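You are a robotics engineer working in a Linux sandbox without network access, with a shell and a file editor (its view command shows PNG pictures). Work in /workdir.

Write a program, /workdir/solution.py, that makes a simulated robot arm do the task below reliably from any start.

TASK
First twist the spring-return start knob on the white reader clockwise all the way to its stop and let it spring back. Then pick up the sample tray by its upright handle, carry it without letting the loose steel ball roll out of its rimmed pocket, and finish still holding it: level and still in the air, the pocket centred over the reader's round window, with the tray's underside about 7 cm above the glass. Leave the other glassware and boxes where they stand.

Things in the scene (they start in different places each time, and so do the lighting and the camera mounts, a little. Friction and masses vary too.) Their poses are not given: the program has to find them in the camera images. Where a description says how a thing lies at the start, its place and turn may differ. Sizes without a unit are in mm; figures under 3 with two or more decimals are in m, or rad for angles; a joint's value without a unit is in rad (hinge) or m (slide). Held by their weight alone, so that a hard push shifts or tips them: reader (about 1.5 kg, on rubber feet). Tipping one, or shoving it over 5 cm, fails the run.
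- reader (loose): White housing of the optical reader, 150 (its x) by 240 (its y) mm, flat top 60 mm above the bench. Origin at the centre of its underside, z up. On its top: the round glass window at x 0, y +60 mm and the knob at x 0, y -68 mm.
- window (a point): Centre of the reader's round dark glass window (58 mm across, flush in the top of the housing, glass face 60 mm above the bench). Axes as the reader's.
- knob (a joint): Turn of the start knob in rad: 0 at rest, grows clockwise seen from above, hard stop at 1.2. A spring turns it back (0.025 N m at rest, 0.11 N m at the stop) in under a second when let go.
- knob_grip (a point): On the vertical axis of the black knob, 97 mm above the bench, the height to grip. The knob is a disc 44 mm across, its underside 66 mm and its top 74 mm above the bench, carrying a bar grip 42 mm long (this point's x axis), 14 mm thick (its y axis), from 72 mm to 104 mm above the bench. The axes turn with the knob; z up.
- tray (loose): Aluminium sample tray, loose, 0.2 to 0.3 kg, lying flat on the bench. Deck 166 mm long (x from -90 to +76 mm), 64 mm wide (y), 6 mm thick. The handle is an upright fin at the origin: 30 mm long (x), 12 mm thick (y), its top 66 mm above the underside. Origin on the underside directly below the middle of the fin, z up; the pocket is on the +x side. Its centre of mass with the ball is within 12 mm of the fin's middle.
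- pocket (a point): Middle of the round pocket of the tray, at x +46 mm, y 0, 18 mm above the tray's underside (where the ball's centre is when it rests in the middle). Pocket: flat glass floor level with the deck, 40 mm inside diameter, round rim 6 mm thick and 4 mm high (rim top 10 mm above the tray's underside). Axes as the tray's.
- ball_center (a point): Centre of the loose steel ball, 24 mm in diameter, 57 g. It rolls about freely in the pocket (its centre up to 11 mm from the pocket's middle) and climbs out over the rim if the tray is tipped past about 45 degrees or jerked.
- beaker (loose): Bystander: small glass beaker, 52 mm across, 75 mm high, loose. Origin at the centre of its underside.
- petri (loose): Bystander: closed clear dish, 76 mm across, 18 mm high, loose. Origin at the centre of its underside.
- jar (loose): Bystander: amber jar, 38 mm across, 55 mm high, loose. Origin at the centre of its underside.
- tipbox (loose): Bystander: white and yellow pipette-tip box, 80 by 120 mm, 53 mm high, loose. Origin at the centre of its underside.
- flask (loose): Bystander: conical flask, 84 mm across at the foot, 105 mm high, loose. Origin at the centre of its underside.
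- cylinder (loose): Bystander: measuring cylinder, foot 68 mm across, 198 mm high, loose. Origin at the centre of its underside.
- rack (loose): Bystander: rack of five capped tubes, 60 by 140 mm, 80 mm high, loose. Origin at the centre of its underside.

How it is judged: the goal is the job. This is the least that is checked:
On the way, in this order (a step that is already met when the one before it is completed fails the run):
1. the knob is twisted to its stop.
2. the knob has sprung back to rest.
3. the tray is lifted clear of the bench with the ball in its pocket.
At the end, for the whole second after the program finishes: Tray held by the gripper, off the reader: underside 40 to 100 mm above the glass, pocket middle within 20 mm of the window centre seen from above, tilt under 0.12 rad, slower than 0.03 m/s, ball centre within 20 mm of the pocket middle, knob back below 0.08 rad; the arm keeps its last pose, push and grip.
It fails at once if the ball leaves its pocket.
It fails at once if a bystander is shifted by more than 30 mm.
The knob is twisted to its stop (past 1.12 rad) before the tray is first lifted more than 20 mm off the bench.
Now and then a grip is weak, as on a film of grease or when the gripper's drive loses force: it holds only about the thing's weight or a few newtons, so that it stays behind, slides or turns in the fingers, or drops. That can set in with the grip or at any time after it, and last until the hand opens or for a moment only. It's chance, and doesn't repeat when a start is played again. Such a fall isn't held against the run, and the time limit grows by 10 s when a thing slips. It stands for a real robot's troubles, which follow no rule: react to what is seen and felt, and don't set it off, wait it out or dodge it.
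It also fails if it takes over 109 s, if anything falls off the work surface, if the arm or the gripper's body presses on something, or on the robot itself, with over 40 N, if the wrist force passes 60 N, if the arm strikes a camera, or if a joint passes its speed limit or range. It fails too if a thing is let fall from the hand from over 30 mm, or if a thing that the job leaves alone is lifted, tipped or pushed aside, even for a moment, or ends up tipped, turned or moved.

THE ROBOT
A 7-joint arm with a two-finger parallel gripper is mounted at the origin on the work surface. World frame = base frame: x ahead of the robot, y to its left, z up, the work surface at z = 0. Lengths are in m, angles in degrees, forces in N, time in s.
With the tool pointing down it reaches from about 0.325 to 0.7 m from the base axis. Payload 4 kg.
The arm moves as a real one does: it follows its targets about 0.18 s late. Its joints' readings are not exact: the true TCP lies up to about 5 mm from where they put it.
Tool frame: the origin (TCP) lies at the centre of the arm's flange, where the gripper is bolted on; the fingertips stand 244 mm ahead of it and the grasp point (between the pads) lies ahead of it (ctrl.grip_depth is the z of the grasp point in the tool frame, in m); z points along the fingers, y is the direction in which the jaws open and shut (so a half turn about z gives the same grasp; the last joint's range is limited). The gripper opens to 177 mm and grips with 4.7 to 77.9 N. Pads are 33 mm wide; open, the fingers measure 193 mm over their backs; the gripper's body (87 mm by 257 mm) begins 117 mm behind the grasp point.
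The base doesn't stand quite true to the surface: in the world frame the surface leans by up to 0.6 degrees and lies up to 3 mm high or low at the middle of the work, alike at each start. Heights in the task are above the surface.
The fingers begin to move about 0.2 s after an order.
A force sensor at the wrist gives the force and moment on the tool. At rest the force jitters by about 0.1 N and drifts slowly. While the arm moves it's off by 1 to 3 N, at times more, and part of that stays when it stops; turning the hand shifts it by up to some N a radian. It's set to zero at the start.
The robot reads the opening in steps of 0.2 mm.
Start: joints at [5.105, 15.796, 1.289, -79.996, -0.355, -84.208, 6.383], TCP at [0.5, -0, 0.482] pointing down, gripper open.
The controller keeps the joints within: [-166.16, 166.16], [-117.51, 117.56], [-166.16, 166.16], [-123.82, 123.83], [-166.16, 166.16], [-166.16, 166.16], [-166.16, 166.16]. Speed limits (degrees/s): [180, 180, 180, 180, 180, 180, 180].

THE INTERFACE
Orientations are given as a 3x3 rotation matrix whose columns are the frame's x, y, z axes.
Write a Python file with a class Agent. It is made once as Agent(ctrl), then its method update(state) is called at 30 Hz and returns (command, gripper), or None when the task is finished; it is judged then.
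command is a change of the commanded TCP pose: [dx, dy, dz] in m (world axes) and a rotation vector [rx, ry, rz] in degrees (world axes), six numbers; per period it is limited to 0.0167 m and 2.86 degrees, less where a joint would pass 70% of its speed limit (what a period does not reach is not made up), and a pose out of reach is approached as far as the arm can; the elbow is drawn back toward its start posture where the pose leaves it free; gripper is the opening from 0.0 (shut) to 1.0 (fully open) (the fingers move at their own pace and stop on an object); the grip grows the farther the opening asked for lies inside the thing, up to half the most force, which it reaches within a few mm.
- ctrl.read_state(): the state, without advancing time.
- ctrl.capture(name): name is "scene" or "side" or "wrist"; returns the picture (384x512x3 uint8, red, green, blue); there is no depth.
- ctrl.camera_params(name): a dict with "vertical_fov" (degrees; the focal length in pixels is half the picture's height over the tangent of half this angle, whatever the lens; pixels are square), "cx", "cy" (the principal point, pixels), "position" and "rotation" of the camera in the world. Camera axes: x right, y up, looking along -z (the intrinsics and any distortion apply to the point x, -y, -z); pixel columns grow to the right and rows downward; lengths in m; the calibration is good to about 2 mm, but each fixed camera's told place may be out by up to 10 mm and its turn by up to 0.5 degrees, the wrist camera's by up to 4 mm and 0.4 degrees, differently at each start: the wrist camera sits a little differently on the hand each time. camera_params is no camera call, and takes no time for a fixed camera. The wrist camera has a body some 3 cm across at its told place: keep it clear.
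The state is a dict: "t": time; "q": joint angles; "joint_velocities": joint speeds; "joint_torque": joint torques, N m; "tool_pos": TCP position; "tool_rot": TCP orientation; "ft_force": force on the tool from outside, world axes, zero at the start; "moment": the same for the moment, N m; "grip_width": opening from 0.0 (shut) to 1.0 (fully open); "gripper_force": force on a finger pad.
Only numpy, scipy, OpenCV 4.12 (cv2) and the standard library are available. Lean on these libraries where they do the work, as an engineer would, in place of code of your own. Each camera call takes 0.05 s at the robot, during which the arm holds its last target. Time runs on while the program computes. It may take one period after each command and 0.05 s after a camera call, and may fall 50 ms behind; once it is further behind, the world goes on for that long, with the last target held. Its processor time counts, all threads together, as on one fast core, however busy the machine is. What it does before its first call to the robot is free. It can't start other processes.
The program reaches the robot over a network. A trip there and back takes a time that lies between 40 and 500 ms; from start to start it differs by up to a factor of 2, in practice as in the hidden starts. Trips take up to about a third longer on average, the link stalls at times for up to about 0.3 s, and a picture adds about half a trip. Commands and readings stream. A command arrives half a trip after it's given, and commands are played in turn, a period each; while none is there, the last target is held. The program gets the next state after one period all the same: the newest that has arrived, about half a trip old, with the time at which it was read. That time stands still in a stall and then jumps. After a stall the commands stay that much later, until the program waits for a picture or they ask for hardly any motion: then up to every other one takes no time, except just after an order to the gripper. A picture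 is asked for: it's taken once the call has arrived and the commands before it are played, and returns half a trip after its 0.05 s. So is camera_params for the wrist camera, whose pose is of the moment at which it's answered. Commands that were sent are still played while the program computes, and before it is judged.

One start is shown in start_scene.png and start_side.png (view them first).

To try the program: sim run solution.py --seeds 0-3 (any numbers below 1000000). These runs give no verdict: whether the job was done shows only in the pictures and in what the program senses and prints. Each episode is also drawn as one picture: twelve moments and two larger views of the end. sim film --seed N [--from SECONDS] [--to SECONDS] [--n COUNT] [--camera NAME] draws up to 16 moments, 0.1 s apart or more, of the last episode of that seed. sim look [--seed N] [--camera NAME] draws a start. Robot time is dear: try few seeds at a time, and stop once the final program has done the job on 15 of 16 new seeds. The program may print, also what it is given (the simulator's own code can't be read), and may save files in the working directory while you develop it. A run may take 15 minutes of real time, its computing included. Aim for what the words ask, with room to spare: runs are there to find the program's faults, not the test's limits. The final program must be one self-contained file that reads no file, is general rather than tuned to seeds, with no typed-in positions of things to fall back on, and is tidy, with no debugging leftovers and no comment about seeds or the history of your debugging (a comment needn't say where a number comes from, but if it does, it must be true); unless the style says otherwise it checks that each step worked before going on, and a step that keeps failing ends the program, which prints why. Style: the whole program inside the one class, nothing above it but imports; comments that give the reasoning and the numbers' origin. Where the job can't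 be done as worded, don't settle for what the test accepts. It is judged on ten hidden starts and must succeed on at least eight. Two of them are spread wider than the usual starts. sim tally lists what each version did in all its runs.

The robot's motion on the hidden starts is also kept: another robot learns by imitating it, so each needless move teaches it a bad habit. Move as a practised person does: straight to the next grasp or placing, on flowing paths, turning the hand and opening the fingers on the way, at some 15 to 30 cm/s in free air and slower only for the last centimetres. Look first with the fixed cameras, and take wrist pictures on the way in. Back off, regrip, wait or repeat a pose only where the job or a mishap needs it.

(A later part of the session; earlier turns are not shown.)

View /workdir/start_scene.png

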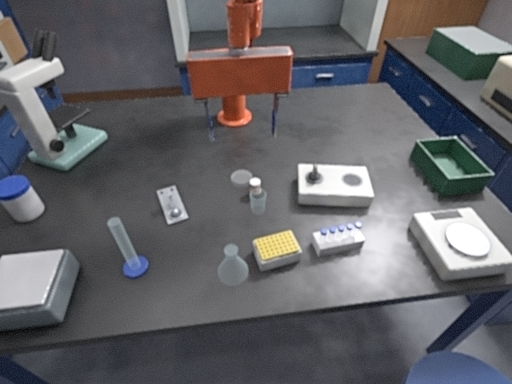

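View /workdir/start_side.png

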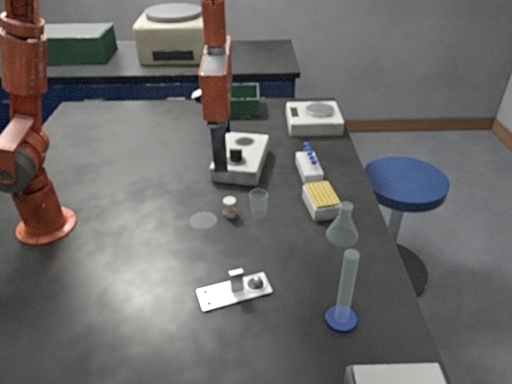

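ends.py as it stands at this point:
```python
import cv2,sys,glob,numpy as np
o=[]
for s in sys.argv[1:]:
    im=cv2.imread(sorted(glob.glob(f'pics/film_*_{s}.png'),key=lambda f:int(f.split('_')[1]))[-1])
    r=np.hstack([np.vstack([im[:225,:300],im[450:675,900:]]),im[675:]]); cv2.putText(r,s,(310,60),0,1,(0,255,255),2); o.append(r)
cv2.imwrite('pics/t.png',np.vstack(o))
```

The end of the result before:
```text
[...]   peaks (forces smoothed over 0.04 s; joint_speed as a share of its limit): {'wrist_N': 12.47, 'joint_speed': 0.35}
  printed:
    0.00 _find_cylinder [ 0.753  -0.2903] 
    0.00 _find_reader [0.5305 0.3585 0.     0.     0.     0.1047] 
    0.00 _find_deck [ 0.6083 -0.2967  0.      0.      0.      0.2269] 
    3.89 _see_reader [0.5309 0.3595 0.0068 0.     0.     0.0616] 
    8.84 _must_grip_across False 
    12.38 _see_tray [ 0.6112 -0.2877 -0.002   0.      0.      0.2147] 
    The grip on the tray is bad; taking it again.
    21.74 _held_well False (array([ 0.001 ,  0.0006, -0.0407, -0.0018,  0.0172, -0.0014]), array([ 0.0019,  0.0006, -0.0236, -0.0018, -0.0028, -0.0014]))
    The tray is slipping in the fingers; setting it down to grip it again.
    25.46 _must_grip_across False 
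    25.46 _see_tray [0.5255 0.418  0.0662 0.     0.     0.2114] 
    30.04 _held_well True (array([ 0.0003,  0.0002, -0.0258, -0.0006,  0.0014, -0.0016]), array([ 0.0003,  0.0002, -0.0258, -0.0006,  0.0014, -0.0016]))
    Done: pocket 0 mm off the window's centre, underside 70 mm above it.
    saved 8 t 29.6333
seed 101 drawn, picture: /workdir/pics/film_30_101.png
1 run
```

```bash
cd /workdir; awk 'length>120' solution.py; md5sum solution.py; sim run solution.py --seeds 200-203 | grep -v -e drawn -e printed; python3 ends.py 200 201 202 203
```

View /workdir/pics/t.png

```text
4a8a9e14953314c4b442eb09a499e170  solution.py
seed 200: ran (19.1 s, 0.72 s of it while the program computed)
  peaks (forces smoothed over 0.04 s; joint_speed as a share of its limit): {'wrist_N': 11.81, 'joint_speed': 0.29}
    Done: pocket 3 mm off the window's centre, underside 71 mm above it.
seed 201: ran (22.44 s, 0.62 s of it while the program computed)
  peaks (forces smoothed over 0.04 s; joint_speed as a share of its limit): {'wrist_N': 9.68, 'joint_speed': 0.3}
    Done: pocket 1 mm off the window's centre, underside 69 mm above it.
seed 202: ran (18.93 s, 0.78 s of it while the program computed)
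  peaks (forces smoothed over 0.04 s; joint_speed as a share of its limit): {'wrist_N': 12.03, 'joint_speed': 0.29}
    Done: pocket 2 mm off the window's centre, underside 71 mm above it.
seed 203: ran (23.38 s, 0.6 s of it while the program computed)
  peaks (forces smoothed over 0.04 s; joint_speed as a share of its limit): {'wrist_N': 14.43, 'joint_speed': 0.3}
    Done: pocket 2 mm off the window's centre, underside 70 mm above it.
4 run
```

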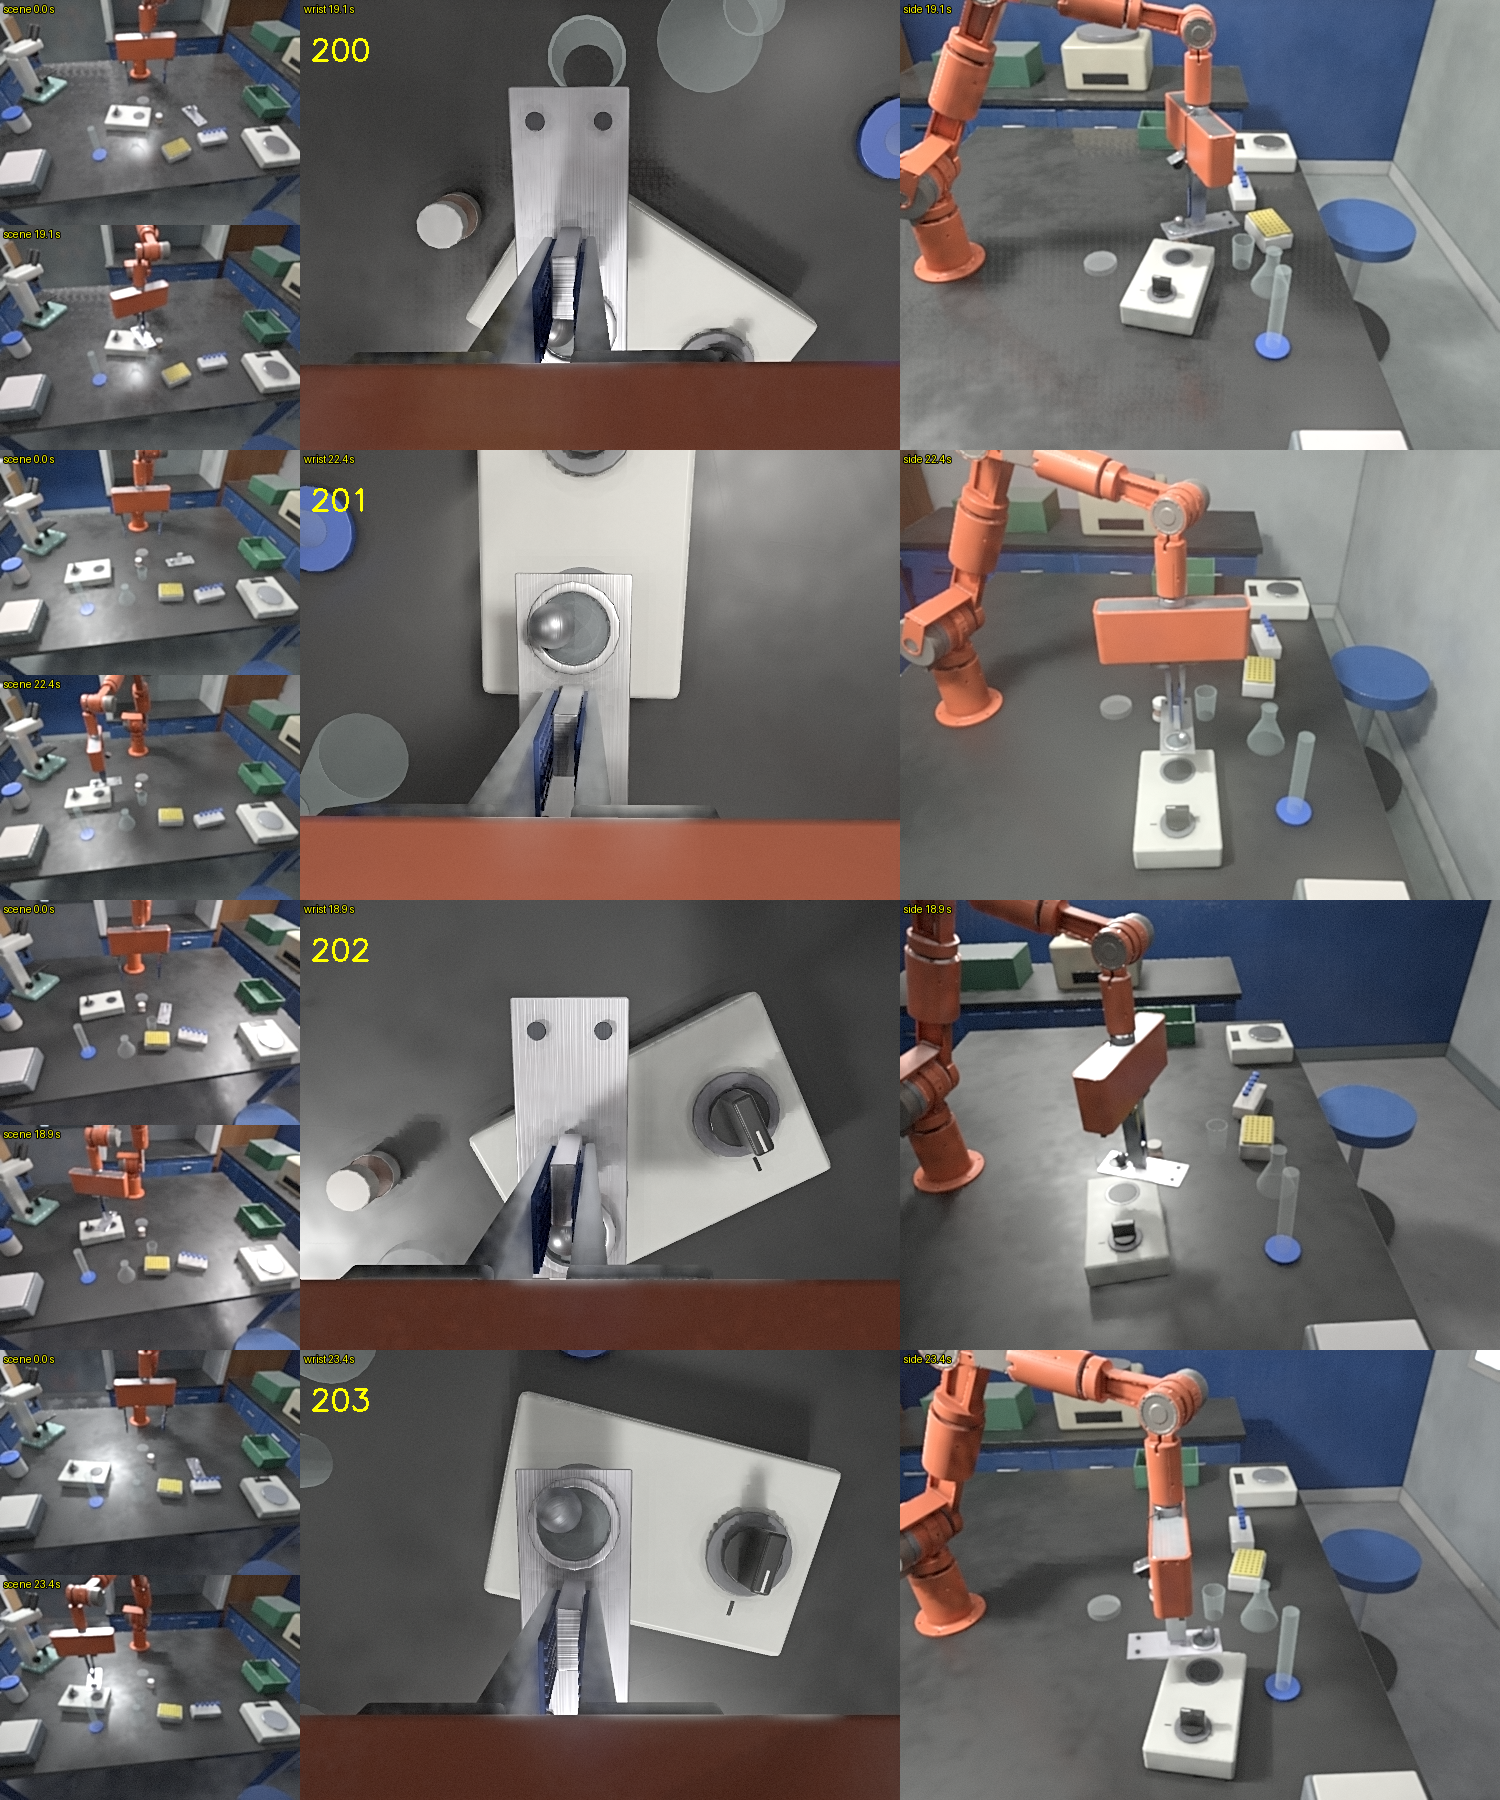

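```bash
cd /workdir; sim run solution.py --seeds 204-207 | grep -v -e drawn -e printed; python3 ends.py 204 205 206 207
```

View /workdir/pics/t.png

```text
seed 204: ran (20.1 s, 0.68 s of it while the program computed)
  peaks (forces smoothed over 0.04 s; joint_speed as a share of its limit): {'wrist_N': 8.31, 'joint_speed': 0.29}
    Done: pocket 1 mm off the window's centre, underside 71 mm above it.
seed 205: ran (22.32 s, 0.46 s of it while the program computed)
  peaks (forces smoothed over 0.04 s; joint_speed as a share of its limit): {'wrist_N': 8.31, 'joint_speed': 0.29}
    Done: pocket 2 mm off the window's centre, underside 71 mm above it.
seed 206: ran (19.51 s, 0.43 s of it while the program computed)
  peaks (forces smoothed over 0.04 s; joint_speed as a share of its limit): {'wrist_N': 8.6, 'joint_speed': 0.3}
    Done: pocket 1 mm off the window's centre, underside 71 mm above it.
seed 207: ran (19.48 s, 0.62 s of it while the program computed)
  peaks (forces smoothed over 0.04 s; joint_speed as a share of its limit): {'wrist_N': 11.95, 'joint_speed': 0.29}
    Done: pocket 1 mm off the window's centre, underside 70 mm above it.
4 run
```

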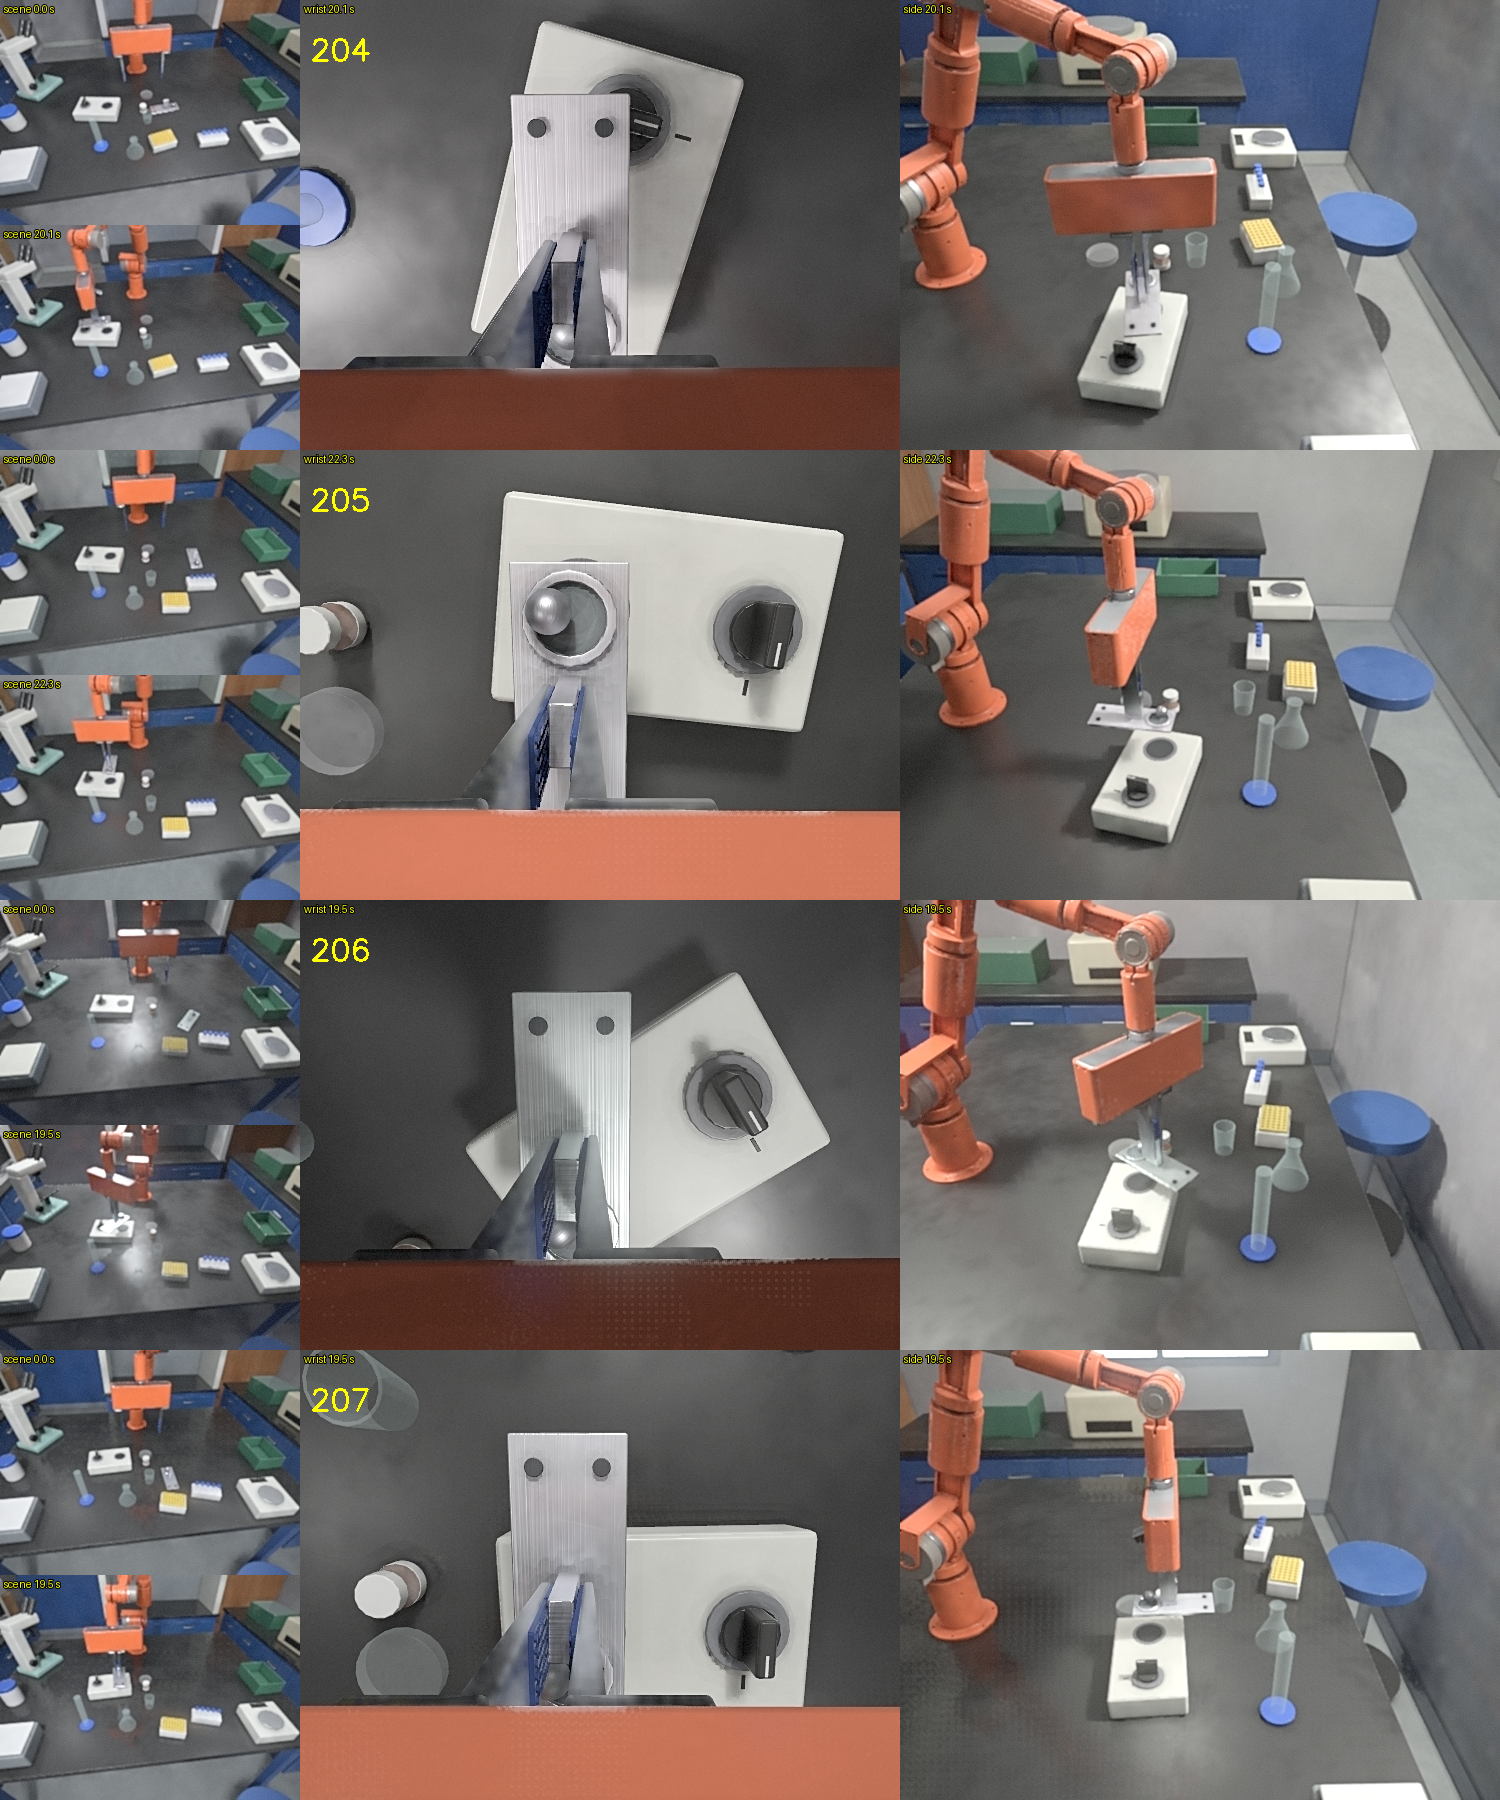

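```bash
cd /workdir; sim run solution.py --seeds 208-211 | grep -v -e drawn -e printed; python3 ends.py 208 209 210 211
```

View /workdir/pics/t.png

```text
seed 208: ran (20.86 s, 0.57 s of it while the program computed)
  peaks (forces smoothed over 0.04 s; joint_speed as a share of its limit): {'wrist_N': 13.7, 'joint_speed': 0.29}
    The grip on the tray is bad; taking it again.
    Done: pocket 2 mm off the window's centre, underside 72 mm above it.
seed 209: ran (23.51 s, 0.57 s of it while the program computed)
  peaks (forces smoothed over 0.04 s; joint_speed as a share of its limit): {'wrist_N': 13.58, 'joint_speed': 0.29}
    Done: pocket 1 mm off the window's centre, underside 68 mm above it.
seed 210: ran (22.18 s, 0.57 s of it while the program computed)
  peaks (forces smoothed over 0.04 s; joint_speed as a share of its limit): {'wrist_N': 13.33, 'joint_speed': 0.36}
    Done: pocket 2 mm off the window's centre, underside 74 mm above it.
seed 211: ran (20.41 s, 0.45 s of it while the program computed)
  peaks (forces smoothed over 0.04 s; joint_speed as a share of its limit): {'wrist_N': 12.97, 'joint_speed': 0.29}
    Done: pocket 2 mm off the window's centre, underside 71 mm above it.
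4 run
```

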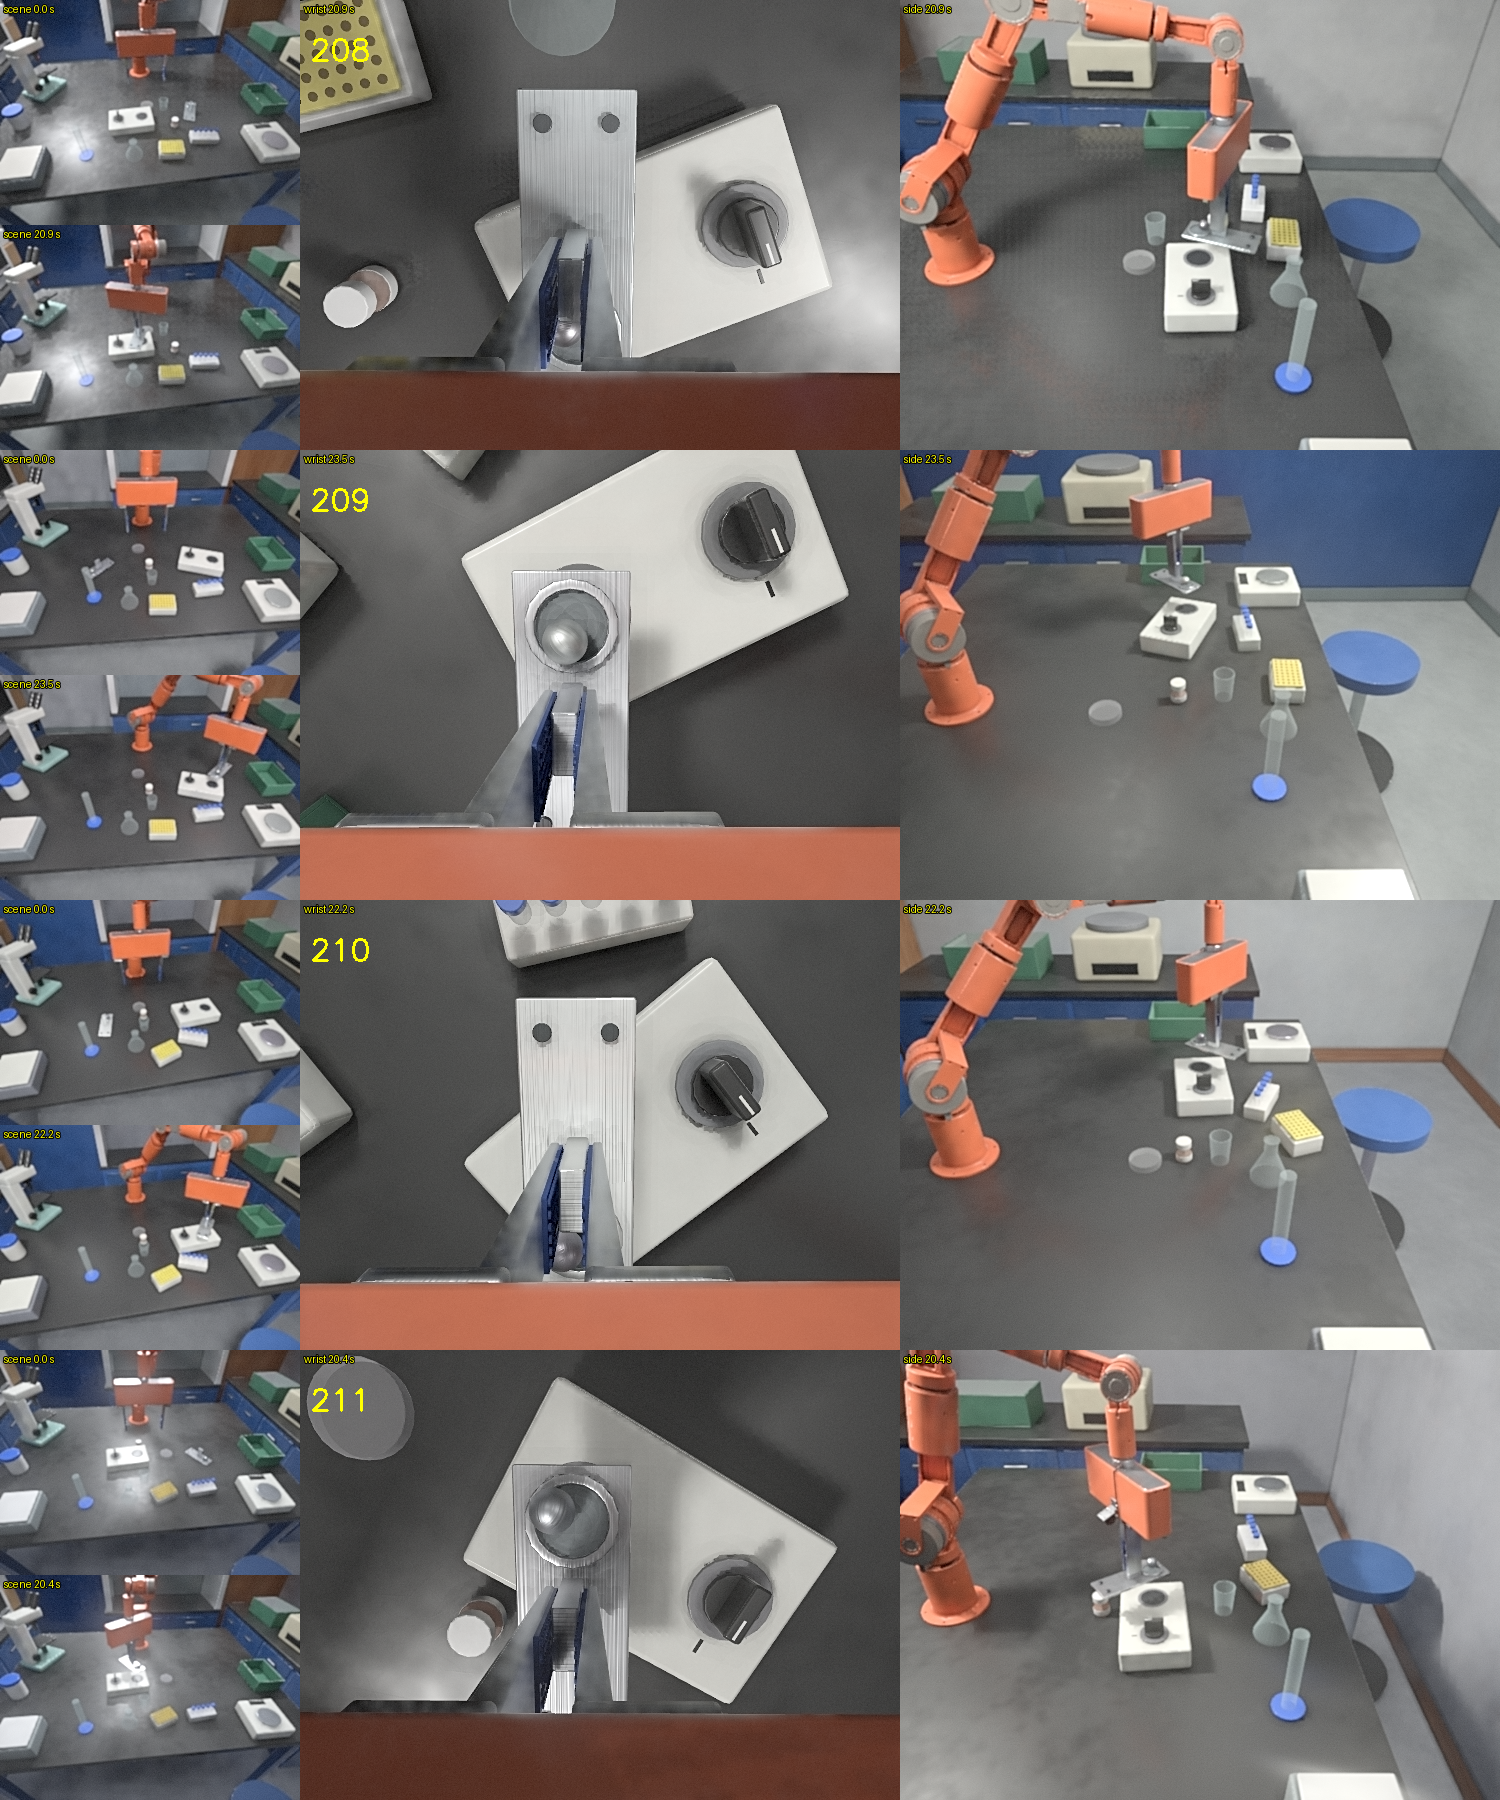

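```bash
cd /workdir; sim run solution.py --seeds 212-215 | grep -v -e drawn -e printed; python3 ends.py 212 213 214 215; md5sum solution.py; sim tally | tail -20; grep -n -i -E "seed|debug|open\(|pickle" solution.py
```

View /workdir/pics/t.png

```text
seed 212: ran (20.93 s, 0.76 s of it while the program computed)
  peaks (forces smoothed over 0.04 s; joint_speed as a share of its limit): {'wrist_N': 12.24, 'joint_speed': 0.29}
    Done: pocket 2 mm off the window's centre, underside 70 mm above it.
seed 213: ran (19.14 s, 0.78 s of it while the program computed)
  peaks (forces smoothed over 0.04 s; joint_speed as a share of its limit): {'wrist_N': 14.9, 'joint_speed': 0.31}
    Done: pocket 1 mm off the window's centre, underside 69 mm above it.
seed 214: ran (18.32 s, 0.57 s of it while the program computed)
  peaks (forces smoothed over 0.04 s; joint_speed as a share of its limit): {'wrist_N': 13.9, 'joint_speed': 0.29}
    Done: pocket 1 mm off the window's centre, underside 71 mm above it.
seed 215: ran (19.22 s, 0.48 s of it while the program computed)
  peaks (forces smoothed over 0.04 s; joint_speed as a share of its limit): {'wrist_N': 12.16, 'joint_speed': 0.29}
    Done: pocket 1 mm off the window's centre, underside 70 mm above it.
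4 run
4a8a9e14953314c4b442eb09a499e170  solution.py
version 1, grab.py: 2 runs, on seeds 0-1; peak wrist force 0 N, highest fall 0 mm, largest shift of a thing to be left alone 0 mm
version 2, grab.py: 14 runs, on seeds 2-15; peak wrist force 0 N, highest fall 0 mm, largest shift of a thing to be left alone 0 mm
version 3, dev.py: 2 runs, on seeds 0-1; peak wrist force 47 N, highest fall 1 mm, largest shift of a thing to be left alone 0 mm
version 4, touch.py: 1 runs, on seeds 7; peak wrist force 18 N, highest fall 0 mm, largest shift of a thing to be left alone 0 mm
version 5, dev.py: 2 runs, on seeds 8-9; peak wrist force 16 N, highest fall 0 mm, largest shift of a thing to be left alone 0 mm
version 6, fa.py: 1 runs, on seeds 3; peak wrist force 16 N, highest fall 0 mm, largest shift of a thing to be left alone 0 mm
version 7, fb.py: 1 runs, on seeds 5; peak wrist force 10 N, highest fall 1 mm, largest shift of a thing to be left alone 0 mm
version 8, fa.py: 1 runs, on seeds 12; peak wrist force 16 N, highest fall 0 mm, largest shift of a thing to be left alone 0 mm
version 9, solution.py: 4 runs, on seeds 100-103; peak wrist force 12 N, highest fall 0 mm, largest shift of a thing to be left alone 0 mm
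version 10, dev.py: 1 runs, on seeds 101; peak wrist force 12 N, highest fall 0 mm, largest shift of a thing to be left alone 0 mm
version 11, fa.py: 1 runs, on seeds 101; peak wrist force 12 N, highest fall 9 mm, largest shift of a thing to be left alone 0 mm
version 12, solution.py as it stands: 16 runs, on seeds 200-215; peak wrist force 15 N, highest fall 0 mm, largest shift of a thing to be left alone 0 mm
```

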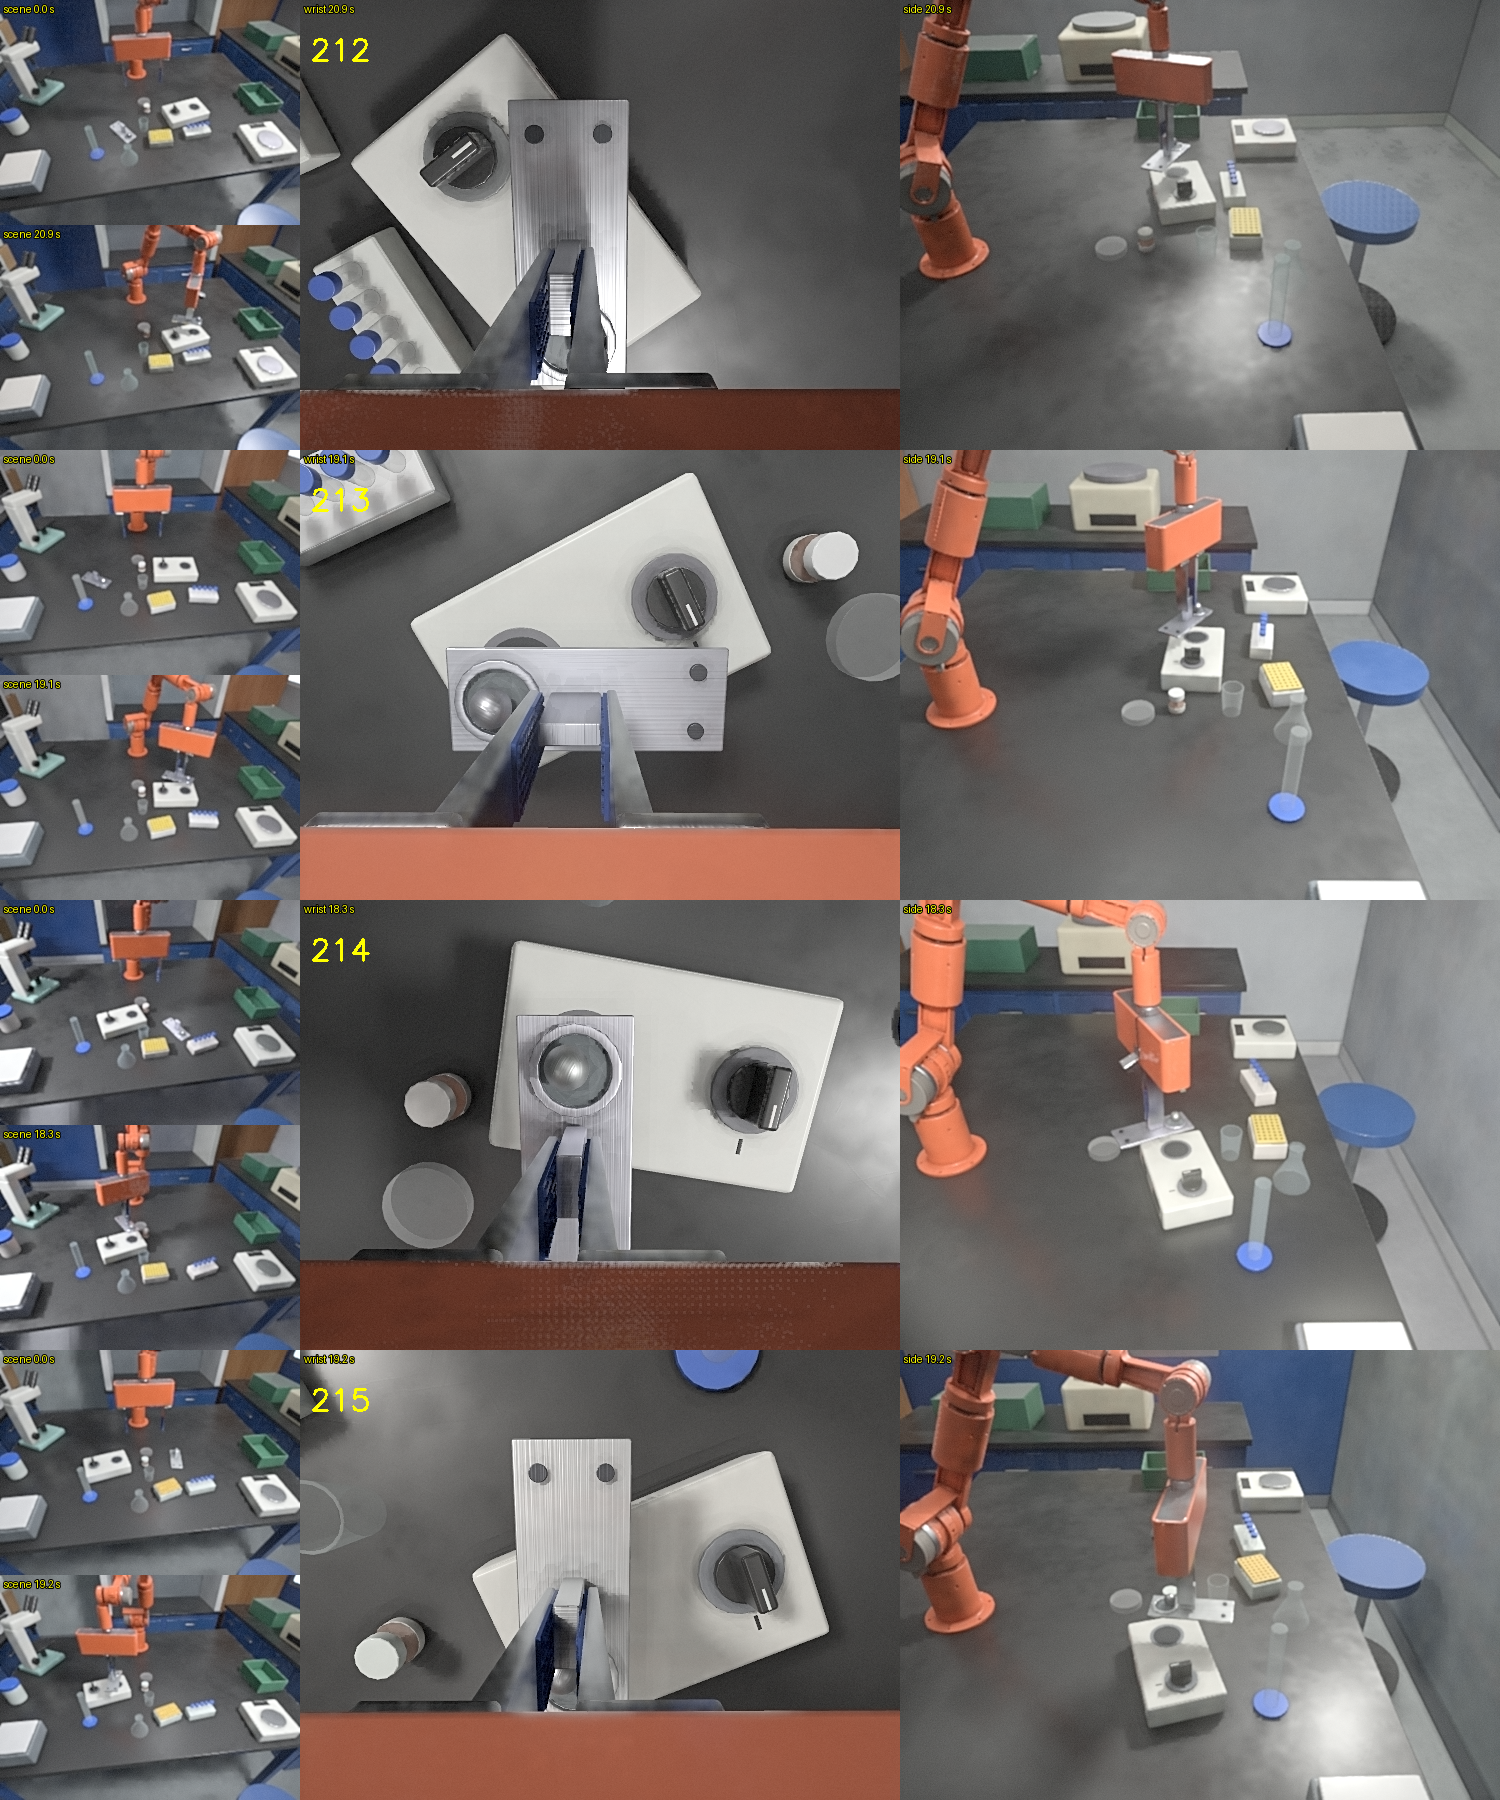

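```bash
cd /workdir; sim film --seed 212 --from 12 --to 20.9 --n 6 --camera wrist; python3 -c "
import cv2,glob,numpy as np
im=cv2.imread(glob.glob('pics/film_*_212.png')[0]) if 0 else None
t=cv2.imread('pics/t.png')
cv2.imwrite('pics/t2.png',np.hstack([cv2.resize(t[y:y+110,x:x+130],None,fx=6,fy=6,interpolation=cv2.INTER_CUBIC) for x,y in((1110,110),(505,295))]))"
```

View /workdir/pics/t2.png

```text
picture: /workdir/pics/part_0_212.png
```

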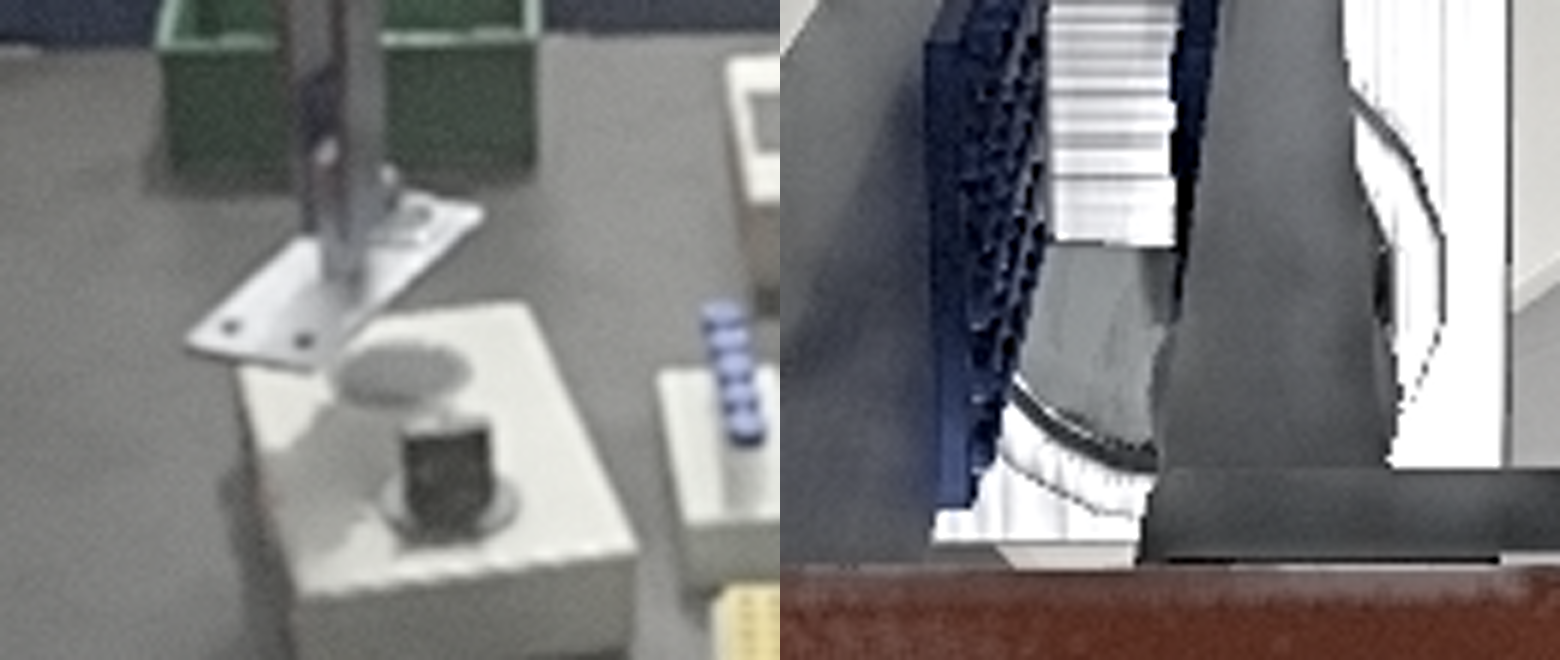

